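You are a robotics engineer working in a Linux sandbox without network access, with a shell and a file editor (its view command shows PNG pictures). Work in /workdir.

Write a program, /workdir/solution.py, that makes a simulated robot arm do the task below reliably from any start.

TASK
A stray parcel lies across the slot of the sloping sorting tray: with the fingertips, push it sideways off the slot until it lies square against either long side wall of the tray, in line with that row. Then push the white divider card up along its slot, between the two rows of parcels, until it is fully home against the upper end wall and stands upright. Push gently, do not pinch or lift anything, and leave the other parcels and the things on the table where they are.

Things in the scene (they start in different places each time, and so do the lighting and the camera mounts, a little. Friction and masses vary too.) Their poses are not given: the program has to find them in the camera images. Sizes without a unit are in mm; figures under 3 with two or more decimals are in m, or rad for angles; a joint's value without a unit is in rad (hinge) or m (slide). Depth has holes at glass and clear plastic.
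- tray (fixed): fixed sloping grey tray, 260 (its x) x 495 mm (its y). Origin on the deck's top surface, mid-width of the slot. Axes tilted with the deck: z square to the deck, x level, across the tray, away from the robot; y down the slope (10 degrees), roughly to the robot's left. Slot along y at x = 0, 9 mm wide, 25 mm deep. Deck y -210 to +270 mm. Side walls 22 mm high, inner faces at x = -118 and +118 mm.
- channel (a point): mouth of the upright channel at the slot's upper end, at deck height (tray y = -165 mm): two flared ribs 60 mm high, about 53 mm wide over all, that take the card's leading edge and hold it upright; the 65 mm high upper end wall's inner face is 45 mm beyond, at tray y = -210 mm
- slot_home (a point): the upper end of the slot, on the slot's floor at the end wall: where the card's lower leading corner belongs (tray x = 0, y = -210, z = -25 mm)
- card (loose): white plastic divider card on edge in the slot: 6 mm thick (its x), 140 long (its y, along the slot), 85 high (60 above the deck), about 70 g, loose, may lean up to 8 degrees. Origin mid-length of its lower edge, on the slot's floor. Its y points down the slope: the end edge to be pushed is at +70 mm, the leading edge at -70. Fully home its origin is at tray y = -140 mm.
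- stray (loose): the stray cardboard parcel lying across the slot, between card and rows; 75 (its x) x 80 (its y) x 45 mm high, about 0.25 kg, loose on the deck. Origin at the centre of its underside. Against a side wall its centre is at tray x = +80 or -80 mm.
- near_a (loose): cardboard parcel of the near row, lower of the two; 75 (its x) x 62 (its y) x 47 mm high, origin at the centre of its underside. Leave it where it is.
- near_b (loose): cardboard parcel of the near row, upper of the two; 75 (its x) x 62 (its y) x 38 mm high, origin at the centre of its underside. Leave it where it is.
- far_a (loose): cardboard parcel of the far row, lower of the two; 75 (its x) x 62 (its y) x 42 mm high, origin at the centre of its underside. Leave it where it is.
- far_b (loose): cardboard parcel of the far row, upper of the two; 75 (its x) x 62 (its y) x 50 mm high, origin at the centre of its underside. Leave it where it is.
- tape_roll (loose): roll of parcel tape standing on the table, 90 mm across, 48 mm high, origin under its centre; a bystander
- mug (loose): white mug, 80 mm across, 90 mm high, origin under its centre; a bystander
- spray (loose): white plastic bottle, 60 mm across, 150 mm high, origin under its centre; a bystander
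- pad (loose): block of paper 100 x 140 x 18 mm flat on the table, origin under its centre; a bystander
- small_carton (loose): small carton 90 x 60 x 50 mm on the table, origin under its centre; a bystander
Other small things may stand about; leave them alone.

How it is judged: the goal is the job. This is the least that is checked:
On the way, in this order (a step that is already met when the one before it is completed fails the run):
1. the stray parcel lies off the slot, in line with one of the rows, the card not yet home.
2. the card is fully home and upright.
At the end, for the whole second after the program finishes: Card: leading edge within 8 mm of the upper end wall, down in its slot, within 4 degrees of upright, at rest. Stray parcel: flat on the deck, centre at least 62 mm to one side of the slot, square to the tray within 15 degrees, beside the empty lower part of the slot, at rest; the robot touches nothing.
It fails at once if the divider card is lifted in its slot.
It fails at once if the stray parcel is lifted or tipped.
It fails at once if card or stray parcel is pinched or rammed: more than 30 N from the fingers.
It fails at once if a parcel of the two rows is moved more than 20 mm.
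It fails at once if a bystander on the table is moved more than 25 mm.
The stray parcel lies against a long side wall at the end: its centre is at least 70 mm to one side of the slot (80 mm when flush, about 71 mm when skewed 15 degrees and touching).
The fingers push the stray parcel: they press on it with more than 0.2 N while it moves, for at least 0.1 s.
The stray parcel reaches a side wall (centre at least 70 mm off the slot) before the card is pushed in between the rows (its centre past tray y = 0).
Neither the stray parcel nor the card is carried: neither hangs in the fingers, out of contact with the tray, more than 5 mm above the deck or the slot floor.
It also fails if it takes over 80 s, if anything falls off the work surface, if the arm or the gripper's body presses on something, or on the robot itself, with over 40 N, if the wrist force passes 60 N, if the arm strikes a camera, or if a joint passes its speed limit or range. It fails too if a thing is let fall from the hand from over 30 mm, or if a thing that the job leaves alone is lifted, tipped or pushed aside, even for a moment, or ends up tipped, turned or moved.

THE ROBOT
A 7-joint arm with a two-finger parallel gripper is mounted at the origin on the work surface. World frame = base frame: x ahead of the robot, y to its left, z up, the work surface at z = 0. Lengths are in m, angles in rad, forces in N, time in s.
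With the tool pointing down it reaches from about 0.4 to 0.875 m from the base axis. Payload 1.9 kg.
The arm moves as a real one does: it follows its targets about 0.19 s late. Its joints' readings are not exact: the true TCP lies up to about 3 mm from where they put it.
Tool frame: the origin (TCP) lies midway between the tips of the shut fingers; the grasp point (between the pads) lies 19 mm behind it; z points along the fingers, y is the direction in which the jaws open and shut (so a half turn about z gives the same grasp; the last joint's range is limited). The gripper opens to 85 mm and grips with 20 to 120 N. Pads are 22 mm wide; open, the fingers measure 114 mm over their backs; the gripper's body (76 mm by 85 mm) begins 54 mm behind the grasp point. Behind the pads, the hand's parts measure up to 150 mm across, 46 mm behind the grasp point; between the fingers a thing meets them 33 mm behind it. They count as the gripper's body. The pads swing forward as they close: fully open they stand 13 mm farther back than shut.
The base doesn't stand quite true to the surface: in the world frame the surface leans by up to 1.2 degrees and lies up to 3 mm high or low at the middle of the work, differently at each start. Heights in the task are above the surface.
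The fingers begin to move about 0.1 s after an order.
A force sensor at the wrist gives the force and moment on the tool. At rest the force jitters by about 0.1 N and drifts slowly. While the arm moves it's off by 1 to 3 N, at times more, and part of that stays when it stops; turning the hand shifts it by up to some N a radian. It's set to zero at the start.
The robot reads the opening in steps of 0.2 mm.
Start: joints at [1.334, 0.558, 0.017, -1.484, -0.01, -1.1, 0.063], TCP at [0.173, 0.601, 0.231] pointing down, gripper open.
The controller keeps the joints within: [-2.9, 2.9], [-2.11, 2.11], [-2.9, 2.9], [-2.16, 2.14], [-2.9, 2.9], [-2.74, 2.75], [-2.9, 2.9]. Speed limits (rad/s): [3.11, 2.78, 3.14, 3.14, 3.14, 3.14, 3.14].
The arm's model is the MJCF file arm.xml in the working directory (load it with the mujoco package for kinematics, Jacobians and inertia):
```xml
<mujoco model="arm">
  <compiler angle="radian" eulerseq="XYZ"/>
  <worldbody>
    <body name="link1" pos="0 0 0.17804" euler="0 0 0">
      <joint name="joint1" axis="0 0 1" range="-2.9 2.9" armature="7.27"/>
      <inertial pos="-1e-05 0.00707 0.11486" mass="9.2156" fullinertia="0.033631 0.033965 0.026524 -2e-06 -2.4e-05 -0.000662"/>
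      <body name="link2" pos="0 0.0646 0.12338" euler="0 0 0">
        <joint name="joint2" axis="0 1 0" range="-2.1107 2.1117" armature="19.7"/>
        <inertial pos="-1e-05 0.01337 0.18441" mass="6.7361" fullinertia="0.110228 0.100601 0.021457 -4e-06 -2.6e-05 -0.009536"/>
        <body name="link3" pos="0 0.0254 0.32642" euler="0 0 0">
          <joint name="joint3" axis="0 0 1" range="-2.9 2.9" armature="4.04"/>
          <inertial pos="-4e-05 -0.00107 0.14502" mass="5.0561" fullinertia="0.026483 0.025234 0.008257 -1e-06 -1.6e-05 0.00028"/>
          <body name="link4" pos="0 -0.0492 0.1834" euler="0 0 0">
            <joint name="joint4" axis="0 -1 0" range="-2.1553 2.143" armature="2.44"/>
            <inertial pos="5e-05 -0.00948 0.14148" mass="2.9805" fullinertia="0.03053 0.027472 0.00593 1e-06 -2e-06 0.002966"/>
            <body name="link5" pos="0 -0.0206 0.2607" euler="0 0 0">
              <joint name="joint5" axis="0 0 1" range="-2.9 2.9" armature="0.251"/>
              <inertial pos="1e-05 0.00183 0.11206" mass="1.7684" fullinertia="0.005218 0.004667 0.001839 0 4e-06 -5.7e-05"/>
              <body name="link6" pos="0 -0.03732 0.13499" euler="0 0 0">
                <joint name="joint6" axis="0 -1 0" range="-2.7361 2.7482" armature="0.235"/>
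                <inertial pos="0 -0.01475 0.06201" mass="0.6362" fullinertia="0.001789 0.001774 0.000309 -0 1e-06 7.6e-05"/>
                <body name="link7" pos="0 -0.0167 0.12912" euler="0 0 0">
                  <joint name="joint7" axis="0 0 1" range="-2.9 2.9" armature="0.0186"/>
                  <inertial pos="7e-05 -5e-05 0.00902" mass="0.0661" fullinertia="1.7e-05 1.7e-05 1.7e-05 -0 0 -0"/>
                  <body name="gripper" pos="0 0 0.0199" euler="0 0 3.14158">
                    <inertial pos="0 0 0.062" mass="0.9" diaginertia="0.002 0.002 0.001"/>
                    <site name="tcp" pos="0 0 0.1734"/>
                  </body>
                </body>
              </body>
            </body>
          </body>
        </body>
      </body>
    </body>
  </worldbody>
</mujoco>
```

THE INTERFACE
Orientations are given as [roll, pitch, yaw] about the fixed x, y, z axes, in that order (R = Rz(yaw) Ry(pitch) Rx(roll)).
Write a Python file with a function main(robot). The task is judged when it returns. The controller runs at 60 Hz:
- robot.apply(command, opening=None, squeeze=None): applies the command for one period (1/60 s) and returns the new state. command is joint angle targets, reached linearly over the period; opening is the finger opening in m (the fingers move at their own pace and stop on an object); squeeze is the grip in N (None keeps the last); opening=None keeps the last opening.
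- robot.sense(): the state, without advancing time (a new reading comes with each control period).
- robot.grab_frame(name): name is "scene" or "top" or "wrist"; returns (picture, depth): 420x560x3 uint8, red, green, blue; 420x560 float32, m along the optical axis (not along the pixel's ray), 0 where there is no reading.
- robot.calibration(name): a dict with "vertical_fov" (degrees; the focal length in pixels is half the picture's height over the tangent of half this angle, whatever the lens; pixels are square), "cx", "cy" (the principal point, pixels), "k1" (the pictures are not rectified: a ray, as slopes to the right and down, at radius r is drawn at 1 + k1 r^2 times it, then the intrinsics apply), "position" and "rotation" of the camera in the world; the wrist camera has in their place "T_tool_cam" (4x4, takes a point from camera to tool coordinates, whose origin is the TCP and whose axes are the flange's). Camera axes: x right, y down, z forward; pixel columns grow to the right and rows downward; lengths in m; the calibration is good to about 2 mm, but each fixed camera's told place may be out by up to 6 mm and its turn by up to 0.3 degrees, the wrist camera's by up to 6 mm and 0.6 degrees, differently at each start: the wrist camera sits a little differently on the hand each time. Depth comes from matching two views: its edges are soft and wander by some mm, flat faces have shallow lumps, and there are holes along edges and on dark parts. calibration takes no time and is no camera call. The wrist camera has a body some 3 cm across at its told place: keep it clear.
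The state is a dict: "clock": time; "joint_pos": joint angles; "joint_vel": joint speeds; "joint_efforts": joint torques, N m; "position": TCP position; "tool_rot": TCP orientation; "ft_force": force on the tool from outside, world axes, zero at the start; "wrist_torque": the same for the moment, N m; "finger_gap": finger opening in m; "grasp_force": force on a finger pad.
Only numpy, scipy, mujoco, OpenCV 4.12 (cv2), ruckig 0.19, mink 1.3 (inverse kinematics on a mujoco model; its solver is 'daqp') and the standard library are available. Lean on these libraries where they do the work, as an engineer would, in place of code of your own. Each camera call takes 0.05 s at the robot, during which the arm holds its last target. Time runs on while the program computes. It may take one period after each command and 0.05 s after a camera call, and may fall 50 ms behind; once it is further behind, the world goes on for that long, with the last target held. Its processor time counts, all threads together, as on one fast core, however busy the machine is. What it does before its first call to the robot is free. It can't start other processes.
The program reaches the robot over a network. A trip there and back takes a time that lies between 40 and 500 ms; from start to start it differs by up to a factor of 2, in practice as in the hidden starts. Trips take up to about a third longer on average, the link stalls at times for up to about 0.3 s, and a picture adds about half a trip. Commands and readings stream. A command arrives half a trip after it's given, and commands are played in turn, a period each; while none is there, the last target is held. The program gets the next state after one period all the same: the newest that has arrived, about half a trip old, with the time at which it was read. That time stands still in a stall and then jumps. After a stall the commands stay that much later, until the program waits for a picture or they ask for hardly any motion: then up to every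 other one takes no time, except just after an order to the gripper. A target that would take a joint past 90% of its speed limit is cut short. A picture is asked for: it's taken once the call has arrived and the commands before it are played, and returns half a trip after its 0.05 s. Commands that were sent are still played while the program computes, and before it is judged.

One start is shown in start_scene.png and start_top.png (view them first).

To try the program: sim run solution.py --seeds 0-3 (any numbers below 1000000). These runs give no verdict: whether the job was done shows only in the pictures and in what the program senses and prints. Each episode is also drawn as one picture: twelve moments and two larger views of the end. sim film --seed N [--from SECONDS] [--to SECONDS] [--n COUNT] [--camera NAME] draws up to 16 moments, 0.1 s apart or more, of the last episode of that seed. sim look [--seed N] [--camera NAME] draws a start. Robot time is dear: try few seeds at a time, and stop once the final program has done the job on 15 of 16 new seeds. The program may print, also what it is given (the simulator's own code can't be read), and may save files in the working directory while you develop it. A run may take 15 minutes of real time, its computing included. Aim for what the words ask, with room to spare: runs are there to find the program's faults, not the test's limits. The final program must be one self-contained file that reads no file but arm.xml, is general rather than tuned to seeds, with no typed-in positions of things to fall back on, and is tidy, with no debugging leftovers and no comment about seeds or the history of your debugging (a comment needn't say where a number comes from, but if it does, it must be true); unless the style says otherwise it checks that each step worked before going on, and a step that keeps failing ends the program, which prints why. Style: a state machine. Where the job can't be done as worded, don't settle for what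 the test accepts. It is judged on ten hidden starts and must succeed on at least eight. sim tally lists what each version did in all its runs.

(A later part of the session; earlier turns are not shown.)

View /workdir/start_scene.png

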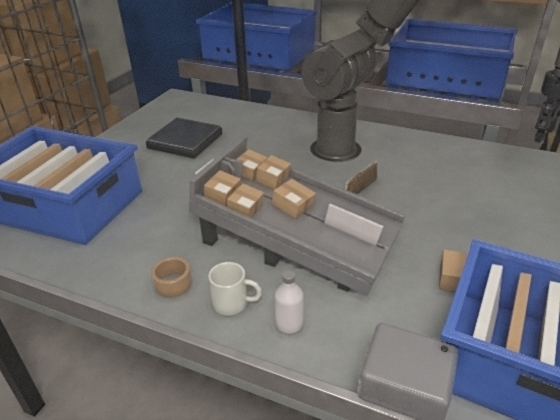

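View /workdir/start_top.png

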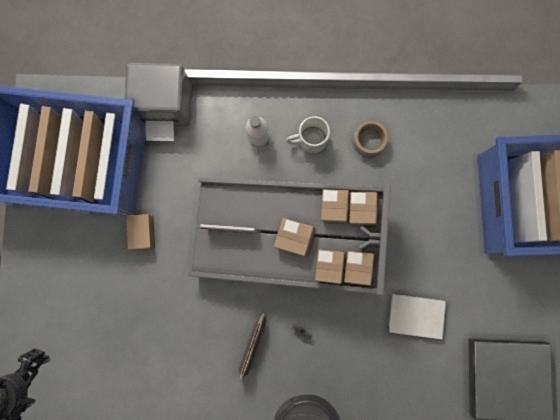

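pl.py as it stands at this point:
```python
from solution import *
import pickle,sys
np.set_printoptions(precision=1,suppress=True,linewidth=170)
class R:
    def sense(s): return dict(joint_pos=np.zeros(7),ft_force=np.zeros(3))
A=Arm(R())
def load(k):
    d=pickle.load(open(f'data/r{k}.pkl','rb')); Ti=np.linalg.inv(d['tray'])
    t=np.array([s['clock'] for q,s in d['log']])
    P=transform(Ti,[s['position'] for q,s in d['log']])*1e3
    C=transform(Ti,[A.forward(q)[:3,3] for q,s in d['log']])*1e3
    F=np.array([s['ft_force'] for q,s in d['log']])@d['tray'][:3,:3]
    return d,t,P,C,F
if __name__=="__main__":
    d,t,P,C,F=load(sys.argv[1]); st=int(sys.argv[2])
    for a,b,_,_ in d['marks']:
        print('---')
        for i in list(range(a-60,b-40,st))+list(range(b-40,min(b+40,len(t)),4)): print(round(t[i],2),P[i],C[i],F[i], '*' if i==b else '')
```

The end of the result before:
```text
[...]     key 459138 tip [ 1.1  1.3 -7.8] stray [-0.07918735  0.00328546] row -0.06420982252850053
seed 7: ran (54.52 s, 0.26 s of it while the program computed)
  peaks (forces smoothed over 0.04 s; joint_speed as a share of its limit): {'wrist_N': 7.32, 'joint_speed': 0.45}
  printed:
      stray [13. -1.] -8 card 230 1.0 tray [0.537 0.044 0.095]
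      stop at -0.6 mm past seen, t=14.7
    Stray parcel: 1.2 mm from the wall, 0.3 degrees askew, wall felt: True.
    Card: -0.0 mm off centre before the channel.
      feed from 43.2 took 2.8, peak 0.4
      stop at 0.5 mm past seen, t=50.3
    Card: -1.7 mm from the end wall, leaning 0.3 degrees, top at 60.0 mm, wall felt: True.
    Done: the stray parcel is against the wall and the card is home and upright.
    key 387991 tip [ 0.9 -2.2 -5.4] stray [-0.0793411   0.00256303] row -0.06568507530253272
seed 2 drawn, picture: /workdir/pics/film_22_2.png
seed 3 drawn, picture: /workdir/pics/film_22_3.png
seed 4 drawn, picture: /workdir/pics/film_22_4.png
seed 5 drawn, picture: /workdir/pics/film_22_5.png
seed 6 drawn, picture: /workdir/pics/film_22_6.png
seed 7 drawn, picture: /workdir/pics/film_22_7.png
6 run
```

```bash
cd /workdir; cat > t6.py <<'E'
from pl import *
import glob
for f in sorted(glob.glob('data/r*.pkl')):
    k=f[6:-4]; d,t,P,C,F=load(k); rays=pixel_rays(d['cal']); res=[]; cards=[]
    for i in (1,3,-1):
        n,(im,dep),s=d['frames'][i]; V=View(rays,dep,A.forward(s['joint_pos'])@d['mount'])
        T=fit_deck(V,d['tray']); T=T@pose(position=(slot_middle(V,T)[0],0,0)); p=V.points(T); r=[]
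        for xs in ((-.125,-.03),(.03,.125)):
            m=opened(within(p,x=xs,y=(-.2,-.05),z=(.034,.054)),11); q=p[m]
            r+=[np.percentile(abs(q[:,0]),2),np.percentile(q[:,1],99)]
        res.append(np.array(r)*1e3)
    n,(im,dep),s=d['frames'][2]
    print(k,'survey->after stray',res[1]-res[0],'->end',res[2]-res[1],'min z',P[:,2][t>4].min().round(1))
E
python t6.py
cat solution.py wrap.txt > dev.py; cat >> dev.py <<'E'
_c=Job.centre_card; _n=[0]
def centre_card(self):
    _n[0]+=1
    if _n[0]>1: return _c(self)
    self.card_end=CARD_END_THROAT+HALT_SHORT
    return self.feed_card
Job.centre_card=centre_card
E
sim run dev.py --seeds 0-2
```

```text
387991 survey->after stray [-0.5 -3.8 -1.3 -6.2] ->end [ 0.  -1.3 -0.2  1.2] min z 11.1
399888 survey->after stray [ 0.6 -5.4 -0.8 -6.3] ->end [ 0.3 -2.8 -0.1 -1.2] min z 11.9
407866 survey->after stray [-1.1 -2.8  0.  -4.1] ->end [ 0.8 -1.6 -0.9 -0.8] min z 13.0
413628 survey->after stray [  0.5 -10.6  -1.5  -8.7] ->end [ 0.6 -2.7 -0.5 -0.1] min z 13.2
419798 survey->after stray [-0.2 -9.9 -2.1 -7.1] ->end [ 0.  -2.6 -0.2 -1.1] min z 11.5
420218 survey->after stray [-0.3 -5.7 -0.1 -6.3] ->end [-0.  -1.4  1.  -0.5] min z 11.0
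423716 survey->after stray [-0.8 -2.8  0.2 -4.6] ->end [ 0.9 -1.1 -0.7 -1.2] min z 12.0
459138 survey->after stray [-0.3 -5.4  0.2 -5.1] ->end [ 0.  -1.1 -0.1 -0.7] min z 11.7
seed 0: ran (66.5 s, 0.24 s of it while the program computed)
  peaks (forces smoothed over 0.04 s; joint_speed as a share of its limit): {'wrist_N': 9.81, 'joint_speed': 0.45}
  printed:
      stray [2. 6.] -19 card 229 1.2 tray [ 0.541 -0.027  0.096]
      stop at 0.9 mm past seen, t=15.2
    Stray parcel: 1.2 mm from the wall, 0.3 degrees askew, wall felt: True.
      feed from 37.2 took 19.4, peak 9.9
      stop at 0.5 mm past seen, t=61.2
    Card: -1.5 mm from the end wall, leaning 0.5 degrees, top at 59.8 mm, wall felt: True.
    Done: the stray parcel is against the wall and the card is home and upright.
    key 420218 tip [-2.1  1.8 -5.1] stray [-0.07928243  0.00543317] row -0.06742167945365558
seed 1: ran (50.19 s, 0.23 s of it while the program computed)
  peaks (forces smoothed over 0.04 s; joint_speed as a share of its limit): {'wrist_N': 7.78, 'joint_speed': 0.48}
  printed:
      stray [-21.   1.] 12 card 228 1.5 tray [ 0.551 -0.036  0.094]
      stop at 0.5 mm past seen, t=13.7
    Stray parcel: 1.4 mm from the wall, 0.2 degrees askew, wall felt: True.
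      feed from 34.1 took 7.5, peak 7.1
      stop at 0.6 mm past seen, t=46.0
    Card: -1.1 mm from the end wall, leaning 0.1 degrees, top at 59.9 mm, wall felt: True.
    Done: the stray parcel is against the wall and the card is home and upright.
    key 423716 tip [-1.3 -4.5 -4.7] stray [-0.07905307  0.00892278] row -0.06866630109954971
seed 2: ran (48.6 s, 0.25 s of it while the program computed)
  peaks (forces smoothed over 0.04 s; joint_speed as a share of its limit): {'wrist_N': 8.05, 'joint_speed': 0.47}
  printed:
      stray [-14.  -5.] -15 card 227 1.3 tray [0.556 0.037 0.094]
      stop at 1.6 mm past seen, t=15.2
    Stray parcel: 1.6 mm from the wall, -0.5 degrees askew, wall felt: True.
      feed from 37.1 took 2.8, peak 0.9
      stop at 0.2 mm past seen, t=44.3
    Card: -1.3 mm from the end wall, leaning 0.2 degrees, top at 59.7 mm, wall felt: True.
    Done: the stray parcel is against the wall and the card is home and upright.
    key 407866 tip [-3.2  0.4 -3.6] stray [-7.88507615e-02  8.45079071e-05] row -0.06517617883459832
seed 0 drawn, picture: /workdir/pics/film_25_0.png
seed 1 drawn, picture: /workdir/pics/film_25_1.png
seed 2 drawn, picture: /workdir/pics/film_25_2.png
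3 run
```

```bash
cd /workdir; cat > t7.py <<'E'
from pl import *
rows=[]
for k in (413628,419798):
    d,t,P,C,F=load(k); cal=d['cal']; rays=pixel_rays(cal); r=[]
    f=210/np.tan(np.radians(cal['vertical_fov'])/2)
    for i in (1,3,-1):
        n,(im,dep),s=d['frames'][i]; V=View(rays,dep,A.forward(s['joint_pos'])@d['mount'])
        T=fit_deck(V,d['tray']); T=T@pose(position=(slot_middle(V,T)[0],0,0))
        gx,gy=np.meshgrid(np.arange(130,-130,-.5)*1e-3,np.arange(-240,-40,.5)*1e-3)
        p=transform(np.linalg.inv(V.camera)@T,np.dstack([gx,gy,gx*0+.047])); sl=p[...,:2]/p[...,2:]
        u=(f*sl*(1+cal['k1']*(sl**2).sum(2,keepdims=True))+[cal['cx'],cal['cy']]).astype(np.float32)
        o=cv2.remap(im[...,::-1],u[...,0],u[...,1],cv2.INTER_LINEAR); o[::40,::4]=(0,0,255); r.append(o)
    rows.append(np.hstack(r))
cv2.imwrite('pics/a.png',np.vstack(rows))
E
python t7.py; cat solution.py
```

View /workdir/pics/a.png

```text
"""Push the stray parcel against the tray's near wall, then push the divider card home.

The top camera finds the tray roughly. Everything else is measured with the wrist camera,
whose mounting is corrected by looking at the fingertips. Each push runs by position to
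just short of its stop, creeps on until the wrist feels the stop, and is then checked in
a new picture.

The channel narrows in a square step (its throat) that catches a card half a millimetre off
centre. So the card is halted short of it and nudged from side to side, less and less,
between the loosely open fingertips: the slot's edges then lever its foot to the middle.
After that it is fed through the throat with a limited force.

Lengths are in m, and in the tray's frame unless said otherwise.
"""
from collections import Counter, deque

import cv2
import mink
import mujoco
import numpy as np
from ruckig import InputParameter, Ruckig, Trajectory
from scipy import ndimage
from scipy.optimize import least_squares
from scipy.spatial.transform import Rotation, Slerp

cv2.setNumThreads(1)

# Sizes of the things and of the hand.
SLOPE = np.radians(10)
SIDE_WALL_X = 0.118
DECK_END_Y = 0.270
END_WALL_Y, END_WALL_TOP, END_WALL_THICKNESS = -0.210, 0.065, 0.012
STRAY_HALF, STRAY_TOP = np.array([0.0375, 0.040]), 0.045
CARD_LENGTH, CARD_TOP, CARD_HEIGHT = 0.140, 0.060, 0.085
CARD_END_HOME = END_WALL_Y + CARD_LENGTH  # y of the trailing edge when the card is home
CARD_END_THROAT = CARD_END_HOME + 0.025  # and when its leading edge is at the throat
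PAD_HALF_WIDTH = 0.011

# How the hand is held. Spread fingers square the parcel as they push it. For the card the
# hand leans back, so that only the fingertips touch it, near its top.
FOR_STRAY = Rotation.from_euler("xyz", [180, 0, 0], degrees=True).as_matrix()
CARD_LEAN = np.radians(12)
FOR_CARD = Rotation.from_euler("xzx", [np.pi, -np.pi / 2, -CARD_LEAN]).as_matrix()
SPREAD, ASTRIDE, LOOSE, SHUT = 0.046, 0.028, 0.012, 0.0  # finger openings
SQUEEZE = 20.0
STRAY_PUSH_Z, CARD_PUSH_Z = 0.016, 0.048
CARD_REACH = PAD_HALF_WIDTH * np.cos(CARD_LEAN)  # from the TCP to the edge that pushes

# Motion and force.
PERIOD = 1 / 60
HOVER = 0.095  # TCP height that clears everything on the tray
RUN_UP = 0.018  # gap between fingers and thing when the hand comes down
ROW_GAP = 0.018  # least gap kept between the stray parcel and the row
HAND_HALF_SPAN = 0.060  # of the spread hand at the height of the card's top
TRAVEL_SPEED, APPROACH_SPEED, SLIDE_SPEED = 0.25, 0.10, 0.05
PUSH_SPEED, SLOW_SPEED, FEED_SPEED, CREEP_SPEED = 0.035, 0.015, 0.003, 0.002
CREEP_RANGE = 0.004  # the stop is felt for this far either side of where it was seen
FEED_FORCE, STOP_FORCE, JAM_FORCE = 2.5, 3.5, 10.0
HALT_SHORT = 0.012  # of the throat, where the flared ribs still leave the card room to lean
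OVERLAP = 0.014  # of pads and card while the fingers are astride it
SWAY_CYCLE = 1.0  # s
CENTRING_SWAY, SWAY_FADE = 0.0124, 0.0048  # includes the play of the fingers and of the wrist
FREEING_SWAYS = (0.0022, 0.003, 0.004, 0.005)
TRIES, TIME_LIMIT = 3, 76.0


class Failure(Exception):
    """A step did not work; the message says why."""


# ---------------------------------------------------------------- geometry

def pose(rotation=np.eye(3), position=(0, 0, 0)):
    matrix = np.eye(4)
    matrix[:3, :3], matrix[:3, 3] = rotation, position
    return matrix


def turn(yaw):
    return Rotation.from_euler("z", yaw).as_matrix()


def shifted(matrix, shift):
    return pose(matrix[:3, :3], matrix[:3, 3] + shift)


def transform(matrix, points):
    return np.asarray(points) @ matrix[:3, :3].T + matrix[:3, 3]


def within(points, **ranges):
    """Mask of the points whose named coordinates lie in the given ranges."""
    mask = np.ones(points.shape[:-1], bool)
    for axis, (low, high) in ranges.items():
        value = points[..., "xyz".index(axis)]
        mask &= (value > low) & (value < high)
    return mask


def need(mask, count, what):
    if np.count_nonzero(mask) < count:
        raise Failure(f"cannot see {what}")
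    return mask


def fit_plane(points):
    """Centre of the points, and axes whose z is their plane's upward normal."""
    centre = points.mean(0)
    normal = np.linalg.svd(points - centre, full_matrices=False)[2][2]
    normal *= np.sign(normal[2])
    across = np.cross([0, 1, 0], normal)
    across /= np.linalg.norm(across)
    return centre, np.column_stack([across, np.cross(normal, across), normal])


def largest_part(mask):
    labels, count = ndimage.label(mask)
    return labels == 1 + np.argmax(np.bincount(labels.ravel(), minlength=count + 2)[1:])


def opened(mask, size):
    kernel = cv2.getStructuringElement(cv2.MORPH_ELLIPSE, (size, size))
    return cv2.morphologyEx(mask.astype(np.uint8), cv2.MORPH_OPEN, kernel) > 0


# ---------------------------------------------------------------- vision

def pixel_rays(calibration, height=420, width=560):
    """Each pixel's undistorted ray in camera axes, scaled to unit depth."""
    focal = height / 2 / np.tan(np.radians(calibration["vertical_fov"]) / 2)
    matrix = np.array([[focal, 0, calibration["cx"]], [0, focal, calibration["cy"]], [0, 0, 1]])
    pixels = np.dstack(np.meshgrid(np.arange(width), np.arange(height))).astype(float)
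    slopes = cv2.undistortPoints(pixels.reshape(-1, 1, 2), matrix,
                                 np.array([calibration["k1"], 0, 0, 0]))
    return np.dstack([slopes.reshape(height, width, 2), np.ones((height, width))])


class View:
    """A depth picture, its holes filled from the nearest reading, and the camera's pose."""

    def __init__(self, rays, depth, camera):
        nearest = ndimage.distance_transform_edt(depth == 0, return_distances=False,
                                                 return_indices=True)
        self.rays, self.camera = rays, camera
        self.cloud = rays * depth[tuple(nearest)][..., None]
        self.hand = np.zeros(depth.shape, bool)  # pixels that may show the fingers

    def points(self, frame):
        return transform(np.linalg.inv(frame) @ self.camera, self.cloud)

    def on_plane(self, frame, mask, value, axis=2):
        """Where the masked pixels' rays meet a plane of the frame; free of depth noise."""
        camera = np.linalg.inv(frame) @ self.camera
        rays = self.rays[mask] @ camera[:3, :3].T
        return camera[:3, 3] + rays * ((value - camera[axis, 3]) / rays[:, [axis]])


def rough_tray(view):
    """The tray's world pose to about a centimetre: the biggest plane with the deck's slope."""
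    cloud = view.points(pose())
    zone = within(cloud, x=(0.25, 0.90), y=(-0.45, 0.45), z=(0.03, 0.25))
    sample = cloud[need(zone, 3000, "the tray")][::7]
    a, b, c = sample[np.random.default_rng(0).integers(len(sample), size=(3, 1500))]
    normals = np.cross(b - a, c - a)
    normals *= (np.sign(normals[:, 2]) / (np.linalg.norm(normals, axis=1) + 1e-12))[:, None]
    sloped = abs(np.arccos(normals[:, 2]) - SLOPE) < np.radians(4)
    sloped = need(sloped & (normals[:, 1] > abs(normals[:, 0])), 1, "a sloping deck")
    normals, a = normals[sloped], a[sloped]
    best = np.argmax((abs(sample @ normals.T - np.sum(normals * a, 1)) < 0.005).sum(0))
    centre, normal = a[best], normals[best]
    for _ in range(3):
        deck = opened(zone & (abs((cloud - centre) @ normal) < 0.008), 5)
        deck &= largest_part(ndimage.maximum_filter(deck, 7))
        centre, axes = fit_plane(cloud[need(deck, 2000, "the deck")][::3])
        normal = axes[:, 2]

    offsets = cloud[deck] - centre
    choices = [axes @ turn(yaw) for yaw in np.radians(np.arange(-40, 40, 0.5))]
    axes = min(choices, key=lambda r: np.ptp(np.percentile(offsets[::2] @ r[:, 0], [1, 99])))
    low, high = np.percentile(offsets @ axes, [0.5, 99.5], axis=0)
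    if abs(high[0] - low[0] - 2 * SIDE_WALL_X) > 0.03:
        raise Failure("the sloping surface in view is not as wide as the tray")
    return pose(axes, centre + axes @ [(low[0] + high[0]) / 2, high[1] - DECK_END_Y, 0])


def fingertip_error(view, tool):
    """How far from their true place the shut pads appear, in tool axes."""
    cloud = view.points(tool)
    band = within(cloud, x=(0, 0.022), y=(-0.02, 0.02), z=(-0.028, -0.012))
    side = np.percentile(cloud[need(band, 300, "the fingertips"), 0], 80)
    face = band & (abs(cloud[..., 0] - side) < 0.0015)
    side = np.median(cloud[face, 0])
    middle = np.percentile(view.on_plane(tool, face, side, axis=0)[:, 1], [10, 90]).mean()

    pads = within(cloud, x=(-0.01, 0.025), y=(middle - 0.004, middle + 0.004), z=(-0.03, 0.04))
    columns = np.flatnonzero(pads.any(0))
    edge = np.zeros_like(pads)
    edge[pads.argmax(0)[columns], columns] = True
    tip = np.percentile(view.on_plane(tool, edge, side, axis=0)[:, 2], 70)
    error = np.array([side - PAD_HALF_WIDTH, middle, tip])
    if np.linalg.norm(error) > 0.014:
        raise Failure("the fingertips are not where the wrist camera should see them")
    return error


def fit_deck(view, tray):
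    """The tray's pose, moved onto the deck's plane as this view sees it."""
    cloud = view.points(tray)[::3, ::3]
    cloud = cloud[need(within(cloud, x=(-0.1, 0.1), y=(-0.2, 0.25), z=(-0.035, 0.03)),
                       500, "the deck")]
    centre, normal = np.median(cloud, 0), np.array([0, 0, 1.0])
    for band in (0.008, 0.003, 0.002):
        centre, axes = fit_plane(cloud[need(abs((cloud - centre) @ normal) < band, 300, "the deck")])
        normal = axes[:, 2]
    return tray @ pose(axes, [0, 0, centre @ normal / normal[2]])


def slot_middle(view, tray):
    """A point (x, y) on the tray's centre line, from the parts of the slot in plain sight."""
    cloud = view.points(tray)
    slot = within(cloud, x=(-0.03, 0.03), y=(-0.15, 0.22), z=(-0.04, -0.005))
    slot &= ~ndimage.maximum_filter(cloud[..., 2] > 0.02, 15)
    points = view.on_plane(tray, need(slot, 100, "the slot"), 0)
    return points[abs(points[:, 0] - np.median(points[:, 0])) < 0.008, :2].mean(0)


def walls_middle(view, tray):
    """A point (x, y) on the tray's centre line, from the side walls beside the card."""
    cloud = view.points(tray)
    faces = []
    for x in (-SIDE_WALL_X, SIDE_WALL_X):
        face = within(cloud, x=(x - 0.009, x + 0.009), y=(0.10, 0.25), z=(0.006, 0.015))
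        faces.append(np.median(cloud[need(face, 40, "a side wall")], 0)[:2])
    return np.mean(faces, 0)


def end_wall_error(view, tray):
    """How far down the slope of its nominal place the upper end wall is seen."""
    top = within(view.points(tray), x=(-0.11, 0.11), y=(-0.26, -0.18), z=(0.059, 0.072))
    top = view.on_plane(tray, top, END_WALL_TOP)
    top = top[need(abs(top[:, 0]) > 0.035, 200, "the end wall")]
    return np.median(top[:, 1]) - (END_WALL_Y - END_WALL_THICKNESS / 2)


def find_stray(view, tray, row_end=None):
    """The stray parcel's centre (x, y) and yaw, from the outline of its top."""
    cloud = view.points(tray)
    tops = within(cloud, x=(-0.13, 0.13), y=(-0.12, 0.20), z=(STRAY_TOP - 0.007, STRAY_TOP + 0.008))
    if row_end is not None:
        tops &= ~within(cloud, x=(-0.13, -0.03), y=(-0.12, row_end + 0.002))
    labels, _ = ndimage.label(opened(tops, 15))
    below_rows = need((labels > 0) & (cloud[..., 1] > -0.03), 1000, "the stray parcel")
    top = labels == np.argmax(np.bincount(labels[below_rows]))
    outline = view.on_plane(tray, top & ~ndimage.binary_erosion(top), STRAY_TOP)[:, :2]

    def distance(guess):
        local = (outline - guess[:2]) @ turn(guess[2])[:2, :2]
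        return np.max(abs(local) - STRAY_HALF, axis=1)

    centre, _, degrees = cv2.minAreaRect(outline.astype(np.float32))
    fit = least_squares(distance, [*centre, np.radians((degrees + 45) % 90 - 45)],
                        loss="soft_l1", f_scale=0.002, x_scale=[1, 1, 25])
    if np.percentile(abs(fit.fun), 80) > 0.005:
        raise Failure("the outline on the deck does not match the stray parcel")
    return fit.x[:2], fit.x[2]


def find_row_end(view, tray, stray, yaw):
    """The y of the near row's lower end."""
    cloud = view.points(tray)
    off_stray = np.max(abs((cloud[..., :2] - stray) @ turn(yaw)[:2, :2]) - STRAY_HALF, 2) > 0.004
    row = opened(off_stray & within(cloud, x=(-0.13, -0.03), y=(-0.15, 0), z=(0.033, 0.055)), 11)
    return np.percentile(cloud[need(row, 500, "the near row"), 1], 99.5)


def find_card(view, tray):
    """The y of the card's trailing edge, and the x and z of its top."""
    cloud = view.points(tray)
    top = within(cloud, x=(-0.02, 0.02), y=(-0.15, 0.29), z=(CARD_TOP - 0.012, CARD_TOP + 0.015))
    top &= ~view.hand
    top = need(top & largest_part(ndimage.maximum_filter(top, 9)), 150, "the card")
    height = np.percentile(cloud[top, 2], 75)
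    outline = view.on_plane(tray, top, CARD_TOP)
    return np.percentile(outline[:, 1], 99.5), np.median(outline[:, 0]), height


# ---------------------------------------------------------------- motion

def profile(distance, speed, acceleration):
    """Shares of a distance covered at each control period of a jerk-limited move."""
    distance = max(distance, 1e-6)
    move = InputParameter(1)
    move.current_position, move.target_position = [0.0], [distance]
    move.max_velocity, move.max_acceleration = [speed], [acceleration]
    move.max_jerk = [8 * acceleration]
    path = Trajectory(1)
    Ruckig(1).calculate(move, path)
    times = np.minimum(np.arange(PERIOD, path.duration + PERIOD, PERIOD), path.duration)
    return [min(max(path.at_time(t)[0][0] / distance, 0.0), 1.0) for t in times]


class Arm:
    """Streams joint targets to the robot. Poses are the TCP's, in the world."""

    def __init__(self, robot):
        model = mujoco.MjModel.from_xml_path("arm.xml")
        self.config = mink.Configuration(model)
        self.tcp_task = mink.FrameTask("tcp", "site", position_cost=1.0, orientation_cost=0.5)
        self.elbow_task = mink.PostureTask(model, cost=[0, 0, 0.01, 0, 0, 0, 0])
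        self.elbow_task.set_target(np.zeros(7))
        self.limits = [mink.ConfigurationLimit(model, min_distance_from_limits=0.02)]
        self.robot = robot
        self.state = robot.sense()
        self.joints = np.array(self.state["joint_pos"])
        self.target = self.forward(self.joints)
        self.opening = None
        self.forces = deque([self.state["ft_force"]], maxlen=6)

    def forward(self, joints):
        self.config.update(joints)
        return self.config.get_transform_frame_to_world("tcp", "site").as_matrix()

    def inverse(self, goal, steps):
        self.config.update(self.joints)
        self.tcp_task.set_target(mink.SE3.from_matrix(goal))
        for _ in range(steps):
            step = mink.solve_ik(self.config, [self.tcp_task, self.elbow_task], 1.0, "daqp",
                                 damping=1e-6, limits=self.limits)
            self.config.integrate_inplace(step, 0.3 / max(abs(step).max(), 0.3))
        if np.linalg.norm(self.tcp_task.compute_error(self.config)[:3]) > 0.003:
            raise Failure("the arm cannot reach that far")
< truncated lines 332-339 >
...iods):
        return np.mean(list(self.forces)[-periods:], axis=0)

    def swing(self, goal):
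        """Move through free space, straight in the joints."""
        start, end = self.joints, self.inverse(goal, 30)
        for share in profile(abs(end - start).max(), 1.1, 2.0):
            self.send(start + share * (end - start))
        self.target = goal

    def line(self, goal, speed, stop=None):
        """Move in a straight line; returns True if stop() ended the move."""
        start = self.target
        rotations = Rotation.from_matrix([start[:3, :3], goal[:3, :3]])
        blend = Slerp([0, 1], rotations)
        shift = goal[:3, 3] - start[:3, 3]
        angle = (rotations[0].inv() * rotations[1]).magnitude()
        for share in profile(max(np.linalg.norm(shift), 0.2 * angle), speed, max(3 * speed, 0.1)):
            target = pose(blend(share).as_matrix(), start[:3, 3] + share * shift)
            self.send(self.inverse(target, 2))
            self.target = target
            if stop and stop():
                return True
        return False

    def settle(self, tolerance=0.001, stop=None):
        """Hold until arm and fingers have caught up; returns True if stop() ended the wait."""
        position = self.forward(self.joints)[:3, 3]
        calm = 0
        for _ in range(150):
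            self.send(self.joints)
            if stop and stop():
                return True
            arrived = (np.linalg.norm(self.state["position"] - position) < tolerance
                       and abs(self.state["joint_vel"]).max() < 0.02
                       and abs(self.state["finger_gap"] - self.opening) < 0.002)
            calm = calm + 1 if arrived else 0
            if calm >= 6:
                return False
        raise Failure("the arm or the fingers do not reach their target")

    def guarded(self, goal, speed, settle=False):
        """Move in a straight line on which nothing should resist much."""
        rest = self.force(6)

        def jammed():
            return np.linalg.norm(self.force(3) - rest) > JAM_FORCE

        if self.line(goal, speed, jammed) or (settle and self.settle(0.0015, jammed)):
            raise Failure("the fingers met something unexpected")

    def push_to_stop(self, seen, direction):
        """Push up to a pose at which a stop was seen; returns whether the stop was felt."""
        self.guarded(shifted(seen, -CREEP_RANGE * direction), SLOW_SPEED, settle=True)
        rest = self.force(6)

        def felt():
            return (rest - self.force(3)) @ direction > STOP_FORCE

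        beyond = shifted(seen, CREEP_RANGE * direction)
        return self.line(beyond, CREEP_SPEED, felt) or self.settle(0.0005, felt)

    def sway(self, direction, first, last, cycles):
        """Sway the fingertips sideways to a push along direction, the amplitude changing evenly.

        Only the wrist moves: the big joints stick as they reverse, and the TCP then dips.
        """
        centre = self.joints
        self.config.update(centre)
        jacobian = self.config.get_frame_jacobian("tcp", "site")[:, 4:]
        sideways, spin = jacobian[1], jacobian[5]
        ahead = direction @ self.target[:3, :3] @ jacobian[:3]
        per_metre = np.append(np.zeros(4), np.linalg.solve([sideways, ahead, spin], [1, 0, 0]))
        for share in np.linspace(0, 1, round(cycles * SWAY_CYCLE / PERIOD) + 1):
            amplitude = first + share * (last - first)
            self.send(centre + per_metre * amplitude * np.sin(2 * np.pi * cycles * share))
        for _ in range(round(0.4 / PERIOD)):
            self.send(centre)

    def feed(self, goal, direction):
        """Creep to the goal. What catches is rocked, and then let go so that it can stand up."""
        rest = self.force(6)

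        def caught():
            return (rest - self.force(3)) @ direction > FEED_FORCE

        sways = iter(FREEING_SWAYS)
        while self.line(goal, FEED_SPEED, caught):
            amplitude = next(sways, None)
            if amplitude is None:
                raise Failure("the card does not enter the channel")
            snag = pose(self.target[:3, :3], self.state["position"])
            short = (goal - snag)[:3, 3] @ direction
            self.sway(direction, amplitude, amplitude, 1)
            if caught():
                self.line(shifted(goal, -(short + 0.009) * direction), PUSH_SPEED)
                self.line(shifted(goal, -(short + 0.002) * direction), SLOW_SPEED)
                self.settle()
                rest = self.force(6)

    def back_off(self, direction):
        """Take the load off at once, by drawing back from where the fingers really are."""
        goal = pose(self.target[:3, :3], self.state["position"] - RUN_UP * direction)
        self.line(goal, APPROACH_SPEED)


# ---------------------------------------------------------------- the job

class Job:
    """The state machine: each state is a method that returns the next, or raises Failure."""

    def __init__(self, robot):
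        self.robot = robot
        self.arm = Arm(robot)
        wrist = robot.calibration("wrist")
        self.wrist_rays, self.mount = pixel_rays(wrist), np.array(wrist["T_tool_cam"])
        self.tray = None  # world pose, as fitted in the latest view
        self.home = None  # world pose of the tray as fitted at its upper end
        self.stray = self.stray_yaw = self.row_end = self.card_end = self.card_x = None
        self.pushing = None  # world direction of the push, while the hand is down
        self.stop_felt = False

    def run(self):
        after_failure = dict.fromkeys((self.reach_card, self.push_card, self.centre_card,
                                       self.feed_card, self.seat_card), self.find_card)
        after_failure[self.push_stray] = self.check_stray
        visits = Counter()
        state, reason = self.find_tray, ""
        while state:
            visits[state] += 1
            if visits[state] > TRIES or self.arm.state["clock"] > TIME_LIMIT:
                why = "too many tries" if visits[state] > TRIES else "out of time"
                print(f"Giving up before {state.__name__}, {why}. {reason}")
                self.withdraw()
                return
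            try:
                state = state()
            except Failure as failure:
                reason = f"{state.__name__} failed: {failure}."
                print(reason)
                self.withdraw()
                state = after_failure.get(state, state)
        print("Done: the stray parcel is against the wall and the card is home and upright.")

    # -- helpers

    def at(self, hand, x, y, z):
        return self.tray @ pose(hand, (x, y, z))

    def look(self):
        self.arm.settle()
        _, depth = self.robot.grab_frame("wrist")
        tool = self.arm.forward(self.robot.sense()["joint_pos"])
        view = View(self.wrist_rays, depth, tool @ self.mount)
        view.hand = within(view.points(tool), x=(-0.1, PAD_HALF_WIDTH + 0.006), z=(-0.2, 0.008))
        return view, tool

    def refit(self, centre_line):
        """Take a picture, and fit the tray's height and centre line where it shows them."""
        view, _ = self.look()
        tray = fit_deck(view, self.tray)
        self.tray = tray @ pose(position=(centre_line(view, tray)[0], 0, 0))
        return view

    def look_from(self, y, z, centre_line):
        self.arm.opening = SPREAD
        self.arm.line(self.at(FOR_CARD, 0, y, z), TRAVEL_SPEED)
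        return self.refit(centre_line)

    def look_at_home(self):
        view = self.look_from(-0.11, 0.13, slot_middle)
        self.tray = self.tray @ pose(position=(0, end_wall_error(view, self.tray), 0))
        self.home = self.tray
        return view

    def touching(self, card_end):
        """The pose in which the fingertips touch a trailing edge at this y."""
        return self.at(FOR_CARD, 0, card_end + CARD_REACH, CARD_PUSH_Z)

    def come_down(self, hand, x, y, z, direction):
        self.arm.line(self.at(hand, x, y, HOVER), TRAVEL_SPEED)
        self.arm.settle(tolerance=0.003)
        self.pushing = direction
        self.arm.guarded(self.at(hand, x, y, z), APPROACH_SPEED, settle=True)

    def withdraw(self):
        """Leave the pushed thing straight backwards, and only then rise."""
        if self.pushing is None:
            return
        self.arm.back_off(self.pushing)
        self.pushing = None
        above = np.linalg.inv(self.tray) @ self.arm.target
        above[2, 3] = HOVER + 0.01
        self.arm.line(self.tray @ above, TRAVEL_SPEED)

    # -- states

    def find_tray(self):
        top = self.robot.calibration("top")
        camera = pose(Rotation.from_euler("xyz", top["rotation"]).as_matrix(), top["position"])
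        _, depth = self.robot.grab_frame("top")
        self.tray = rough_tray(View(pixel_rays(top), depth, camera))
        return self.survey

    def survey(self):
        self.arm.opening = SHUT
        self.arm.swing(self.at(FOR_STRAY, 0, 0.02, 0.28))
        view, tool = self.look()
        error = fingertip_error(view, tool)
        self.mount[:3, 3] -= error
        view.camera = tool @ self.mount

        tray = fit_deck(view, self.tray)
        tray = tray @ pose(position=(slot_middle(view, tray)[0], end_wall_error(view, tray), 0))
        for _ in range(2):
            (x0, y0), (x1, y1) = slot_middle(view, tray), walls_middle(view, tray)
            slant = (x1 - x0) / (y1 - y0)
            tray = tray @ pose(turn(-np.arctan(slant)), (x0 - slant * y0, 0, 0))
        self.tray = tray
        self.stray, self.stray_yaw = find_stray(view, tray)
        self.row_end = find_row_end(view, tray, self.stray, self.stray_yaw)
        self.card_end, self.card_x, _ = find_card(view, tray)
        return self.push_stray

    def push_stray(self):
        """Push towards the robot: the other way, the hand would start too near the base."""
        yaw, direction = self.stray_yaw, -self.tray[:3, 0]
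        face_x, face_y = self.stray + turn(yaw)[:2, 0] * STRAY_HALF[0]
        touch = face_x + PAD_HALF_WIDTH + STRAY_HALF[1] * abs(np.tan(yaw))
        at_wall = -SIDE_WALL_X + 2 * STRAY_HALF[0] + PAD_HALF_WIDTH

        # The slope resists the turn of a parcel with negative yaw, so such a one is met
        # nearer its lower corner and is pushed a little downhill while it comes square.
        start_y = face_y + np.interp(yaw, [0, 0.5], [0.0065, 0])
        lane = start_y + 0.055 * max(-np.sin(yaw), 0)
        lane = max(lane, self.row_end + ROW_GAP + STRAY_HALF[1])
        lane = min(lane, self.card_end - CARD_LENGTH - HAND_HALF_SPAN)

        self.arm.opening = SPREAD
        self.come_down(FOR_STRAY, touch + RUN_UP, start_y, STRAY_PUSH_Z, direction)
        slow_from = at_wall + 0.018
        if touch > slow_from + 0.02:
            for x, y in (touch, start_y), (max(touch - 0.055, slow_from), lane), (slow_from, lane):
                self.arm.guarded(self.at(FOR_STRAY, x, y, STRAY_PUSH_Z), PUSH_SPEED)
        else:
            lane = start_y
        goal = self.at(FOR_STRAY, at_wall, lane, STRAY_PUSH_Z)
        self.stop_felt = self.arm.push_to_stop(goal, direction)
        self.withdraw()
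        return self.check_stray

    def check_stray(self):
        view = self.look_from(self.stray[1] + 0.06, 0.14, slot_middle)
        self.stray, self.stray_yaw = find_stray(view, self.tray, self.row_end)
        gap = self.stray[0] - STRAY_HALF[0] + SIDE_WALL_X
        print(f"Stray parcel: {gap * 1000:.1f} mm from the wall, "
              f"{np.degrees(self.stray_yaw):.1f} degrees askew, wall felt: {self.stop_felt}.")
        if gap > (0.004 if self.stop_felt else 0.002) or abs(self.stray_yaw) > np.radians(4):
            return self.push_stray
        return self.find_home

    def find_home(self):
        self.look_at_home()
        return self.find_card

    def find_card(self):
        centre_line = walls_middle if self.card_end > 0.15 else slot_middle
        view = self.look_from(self.card_end + 0.02, 0.12, centre_line)
        self.card_end, self.card_x, _ = find_card(view, self.tray)
        return self.reach_card

    def reach_card(self):
        # The fingers start a little high, so that their friction never lifts the card.
        self.arm.opening = SHUT
        self.come_down(FOR_CARD, self.card_x, self.card_end + CARD_REACH + RUN_UP,
                       CARD_PUSH_Z + 0.002, -self.home[:3, 1])
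        self.tray = self.home
        if self.card_end > CARD_END_THROAT + HALT_SHORT + 0.004:
            return self.push_card
        return self.centre_card if self.card_end > CARD_END_THROAT - 0.004 else self.seat_card

    def push_card(self):
        try:
            self.arm.guarded(self.touching(CARD_END_THROAT + HALT_SHORT), SLIDE_SPEED)
        finally:
            self.card_end = transform(np.linalg.inv(self.tray), self.arm.target[:3, 3])[1] - CARD_REACH
        self.arm.line(self.touching(self.card_end + 0.008), PUSH_SPEED)
        return self.centre_card

    def centre_card(self):
        self.arm.opening = ASTRIDE
        self.card_end, _, _ = find_card(self.refit(slot_middle), self.tray)
        room = self.card_end - CARD_END_THROAT
        if room < -0.004:
            raise Failure("the card is further in than expected")
        self.arm.guarded(self.touching(self.card_end - OVERLAP), PUSH_SPEED)
        self.arm.opening = LOOSE
        self.arm.settle(0.0007)
        first = CENTRING_SWAY - np.interp(room, [0, 0.008], [0.003, 0])
        self.arm.sway(self.pushing, first, first - SWAY_FADE, 3)
        self.arm.line(self.touching(self.card_end + 0.012), PUSH_SPEED)
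        view, _ = self.look()
        self.card_end, self.card_x, _ = find_card(view, self.tray)
        print(f"Card: {self.card_x * 1000:.1f} mm off centre before the channel.")
        return self.centre_card if abs(self.card_x) > 0.002 else self.feed_card

    def feed_card(self):
        self.arm.opening = SHUT
        start = max(self.card_end, CARD_END_THROAT) + 0.003
        self.arm.guarded(self.touching(start), SLOW_SPEED, settle=True)
        self.arm.guarded(self.touching(CARD_END_THROAT + 0.003), SLOW_SPEED / 2)
        self.arm.feed(self.touching(CARD_END_THROAT - 0.005), self.pushing)
        return self.seat_card

    def seat_card(self):
        self.stop_felt = self.arm.push_to_stop(self.touching(CARD_END_HOME), self.pushing)
        self.withdraw()
        return self.check_card

    def check_card(self):
        self.card_end, self.card_x, top_z = find_card(self.look_at_home(), self.tray)
        gap = self.card_end - CARD_END_HOME
        lean = np.degrees(np.arctan2(self.card_x, CARD_HEIGHT))
        print(f"Card: {gap * 1000:.1f} mm from the end wall, leaning {lean:.1f} degrees, "
              f"top at {top_z * 1000:.1f} mm, wall felt: {self.stop_felt}.")
        if gap > 0.004 or abs(lean) > 3 or top_z > CARD_TOP + 0.004:
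            return self.reach_card
        return None


def main(robot):
    Job(robot).run()
```

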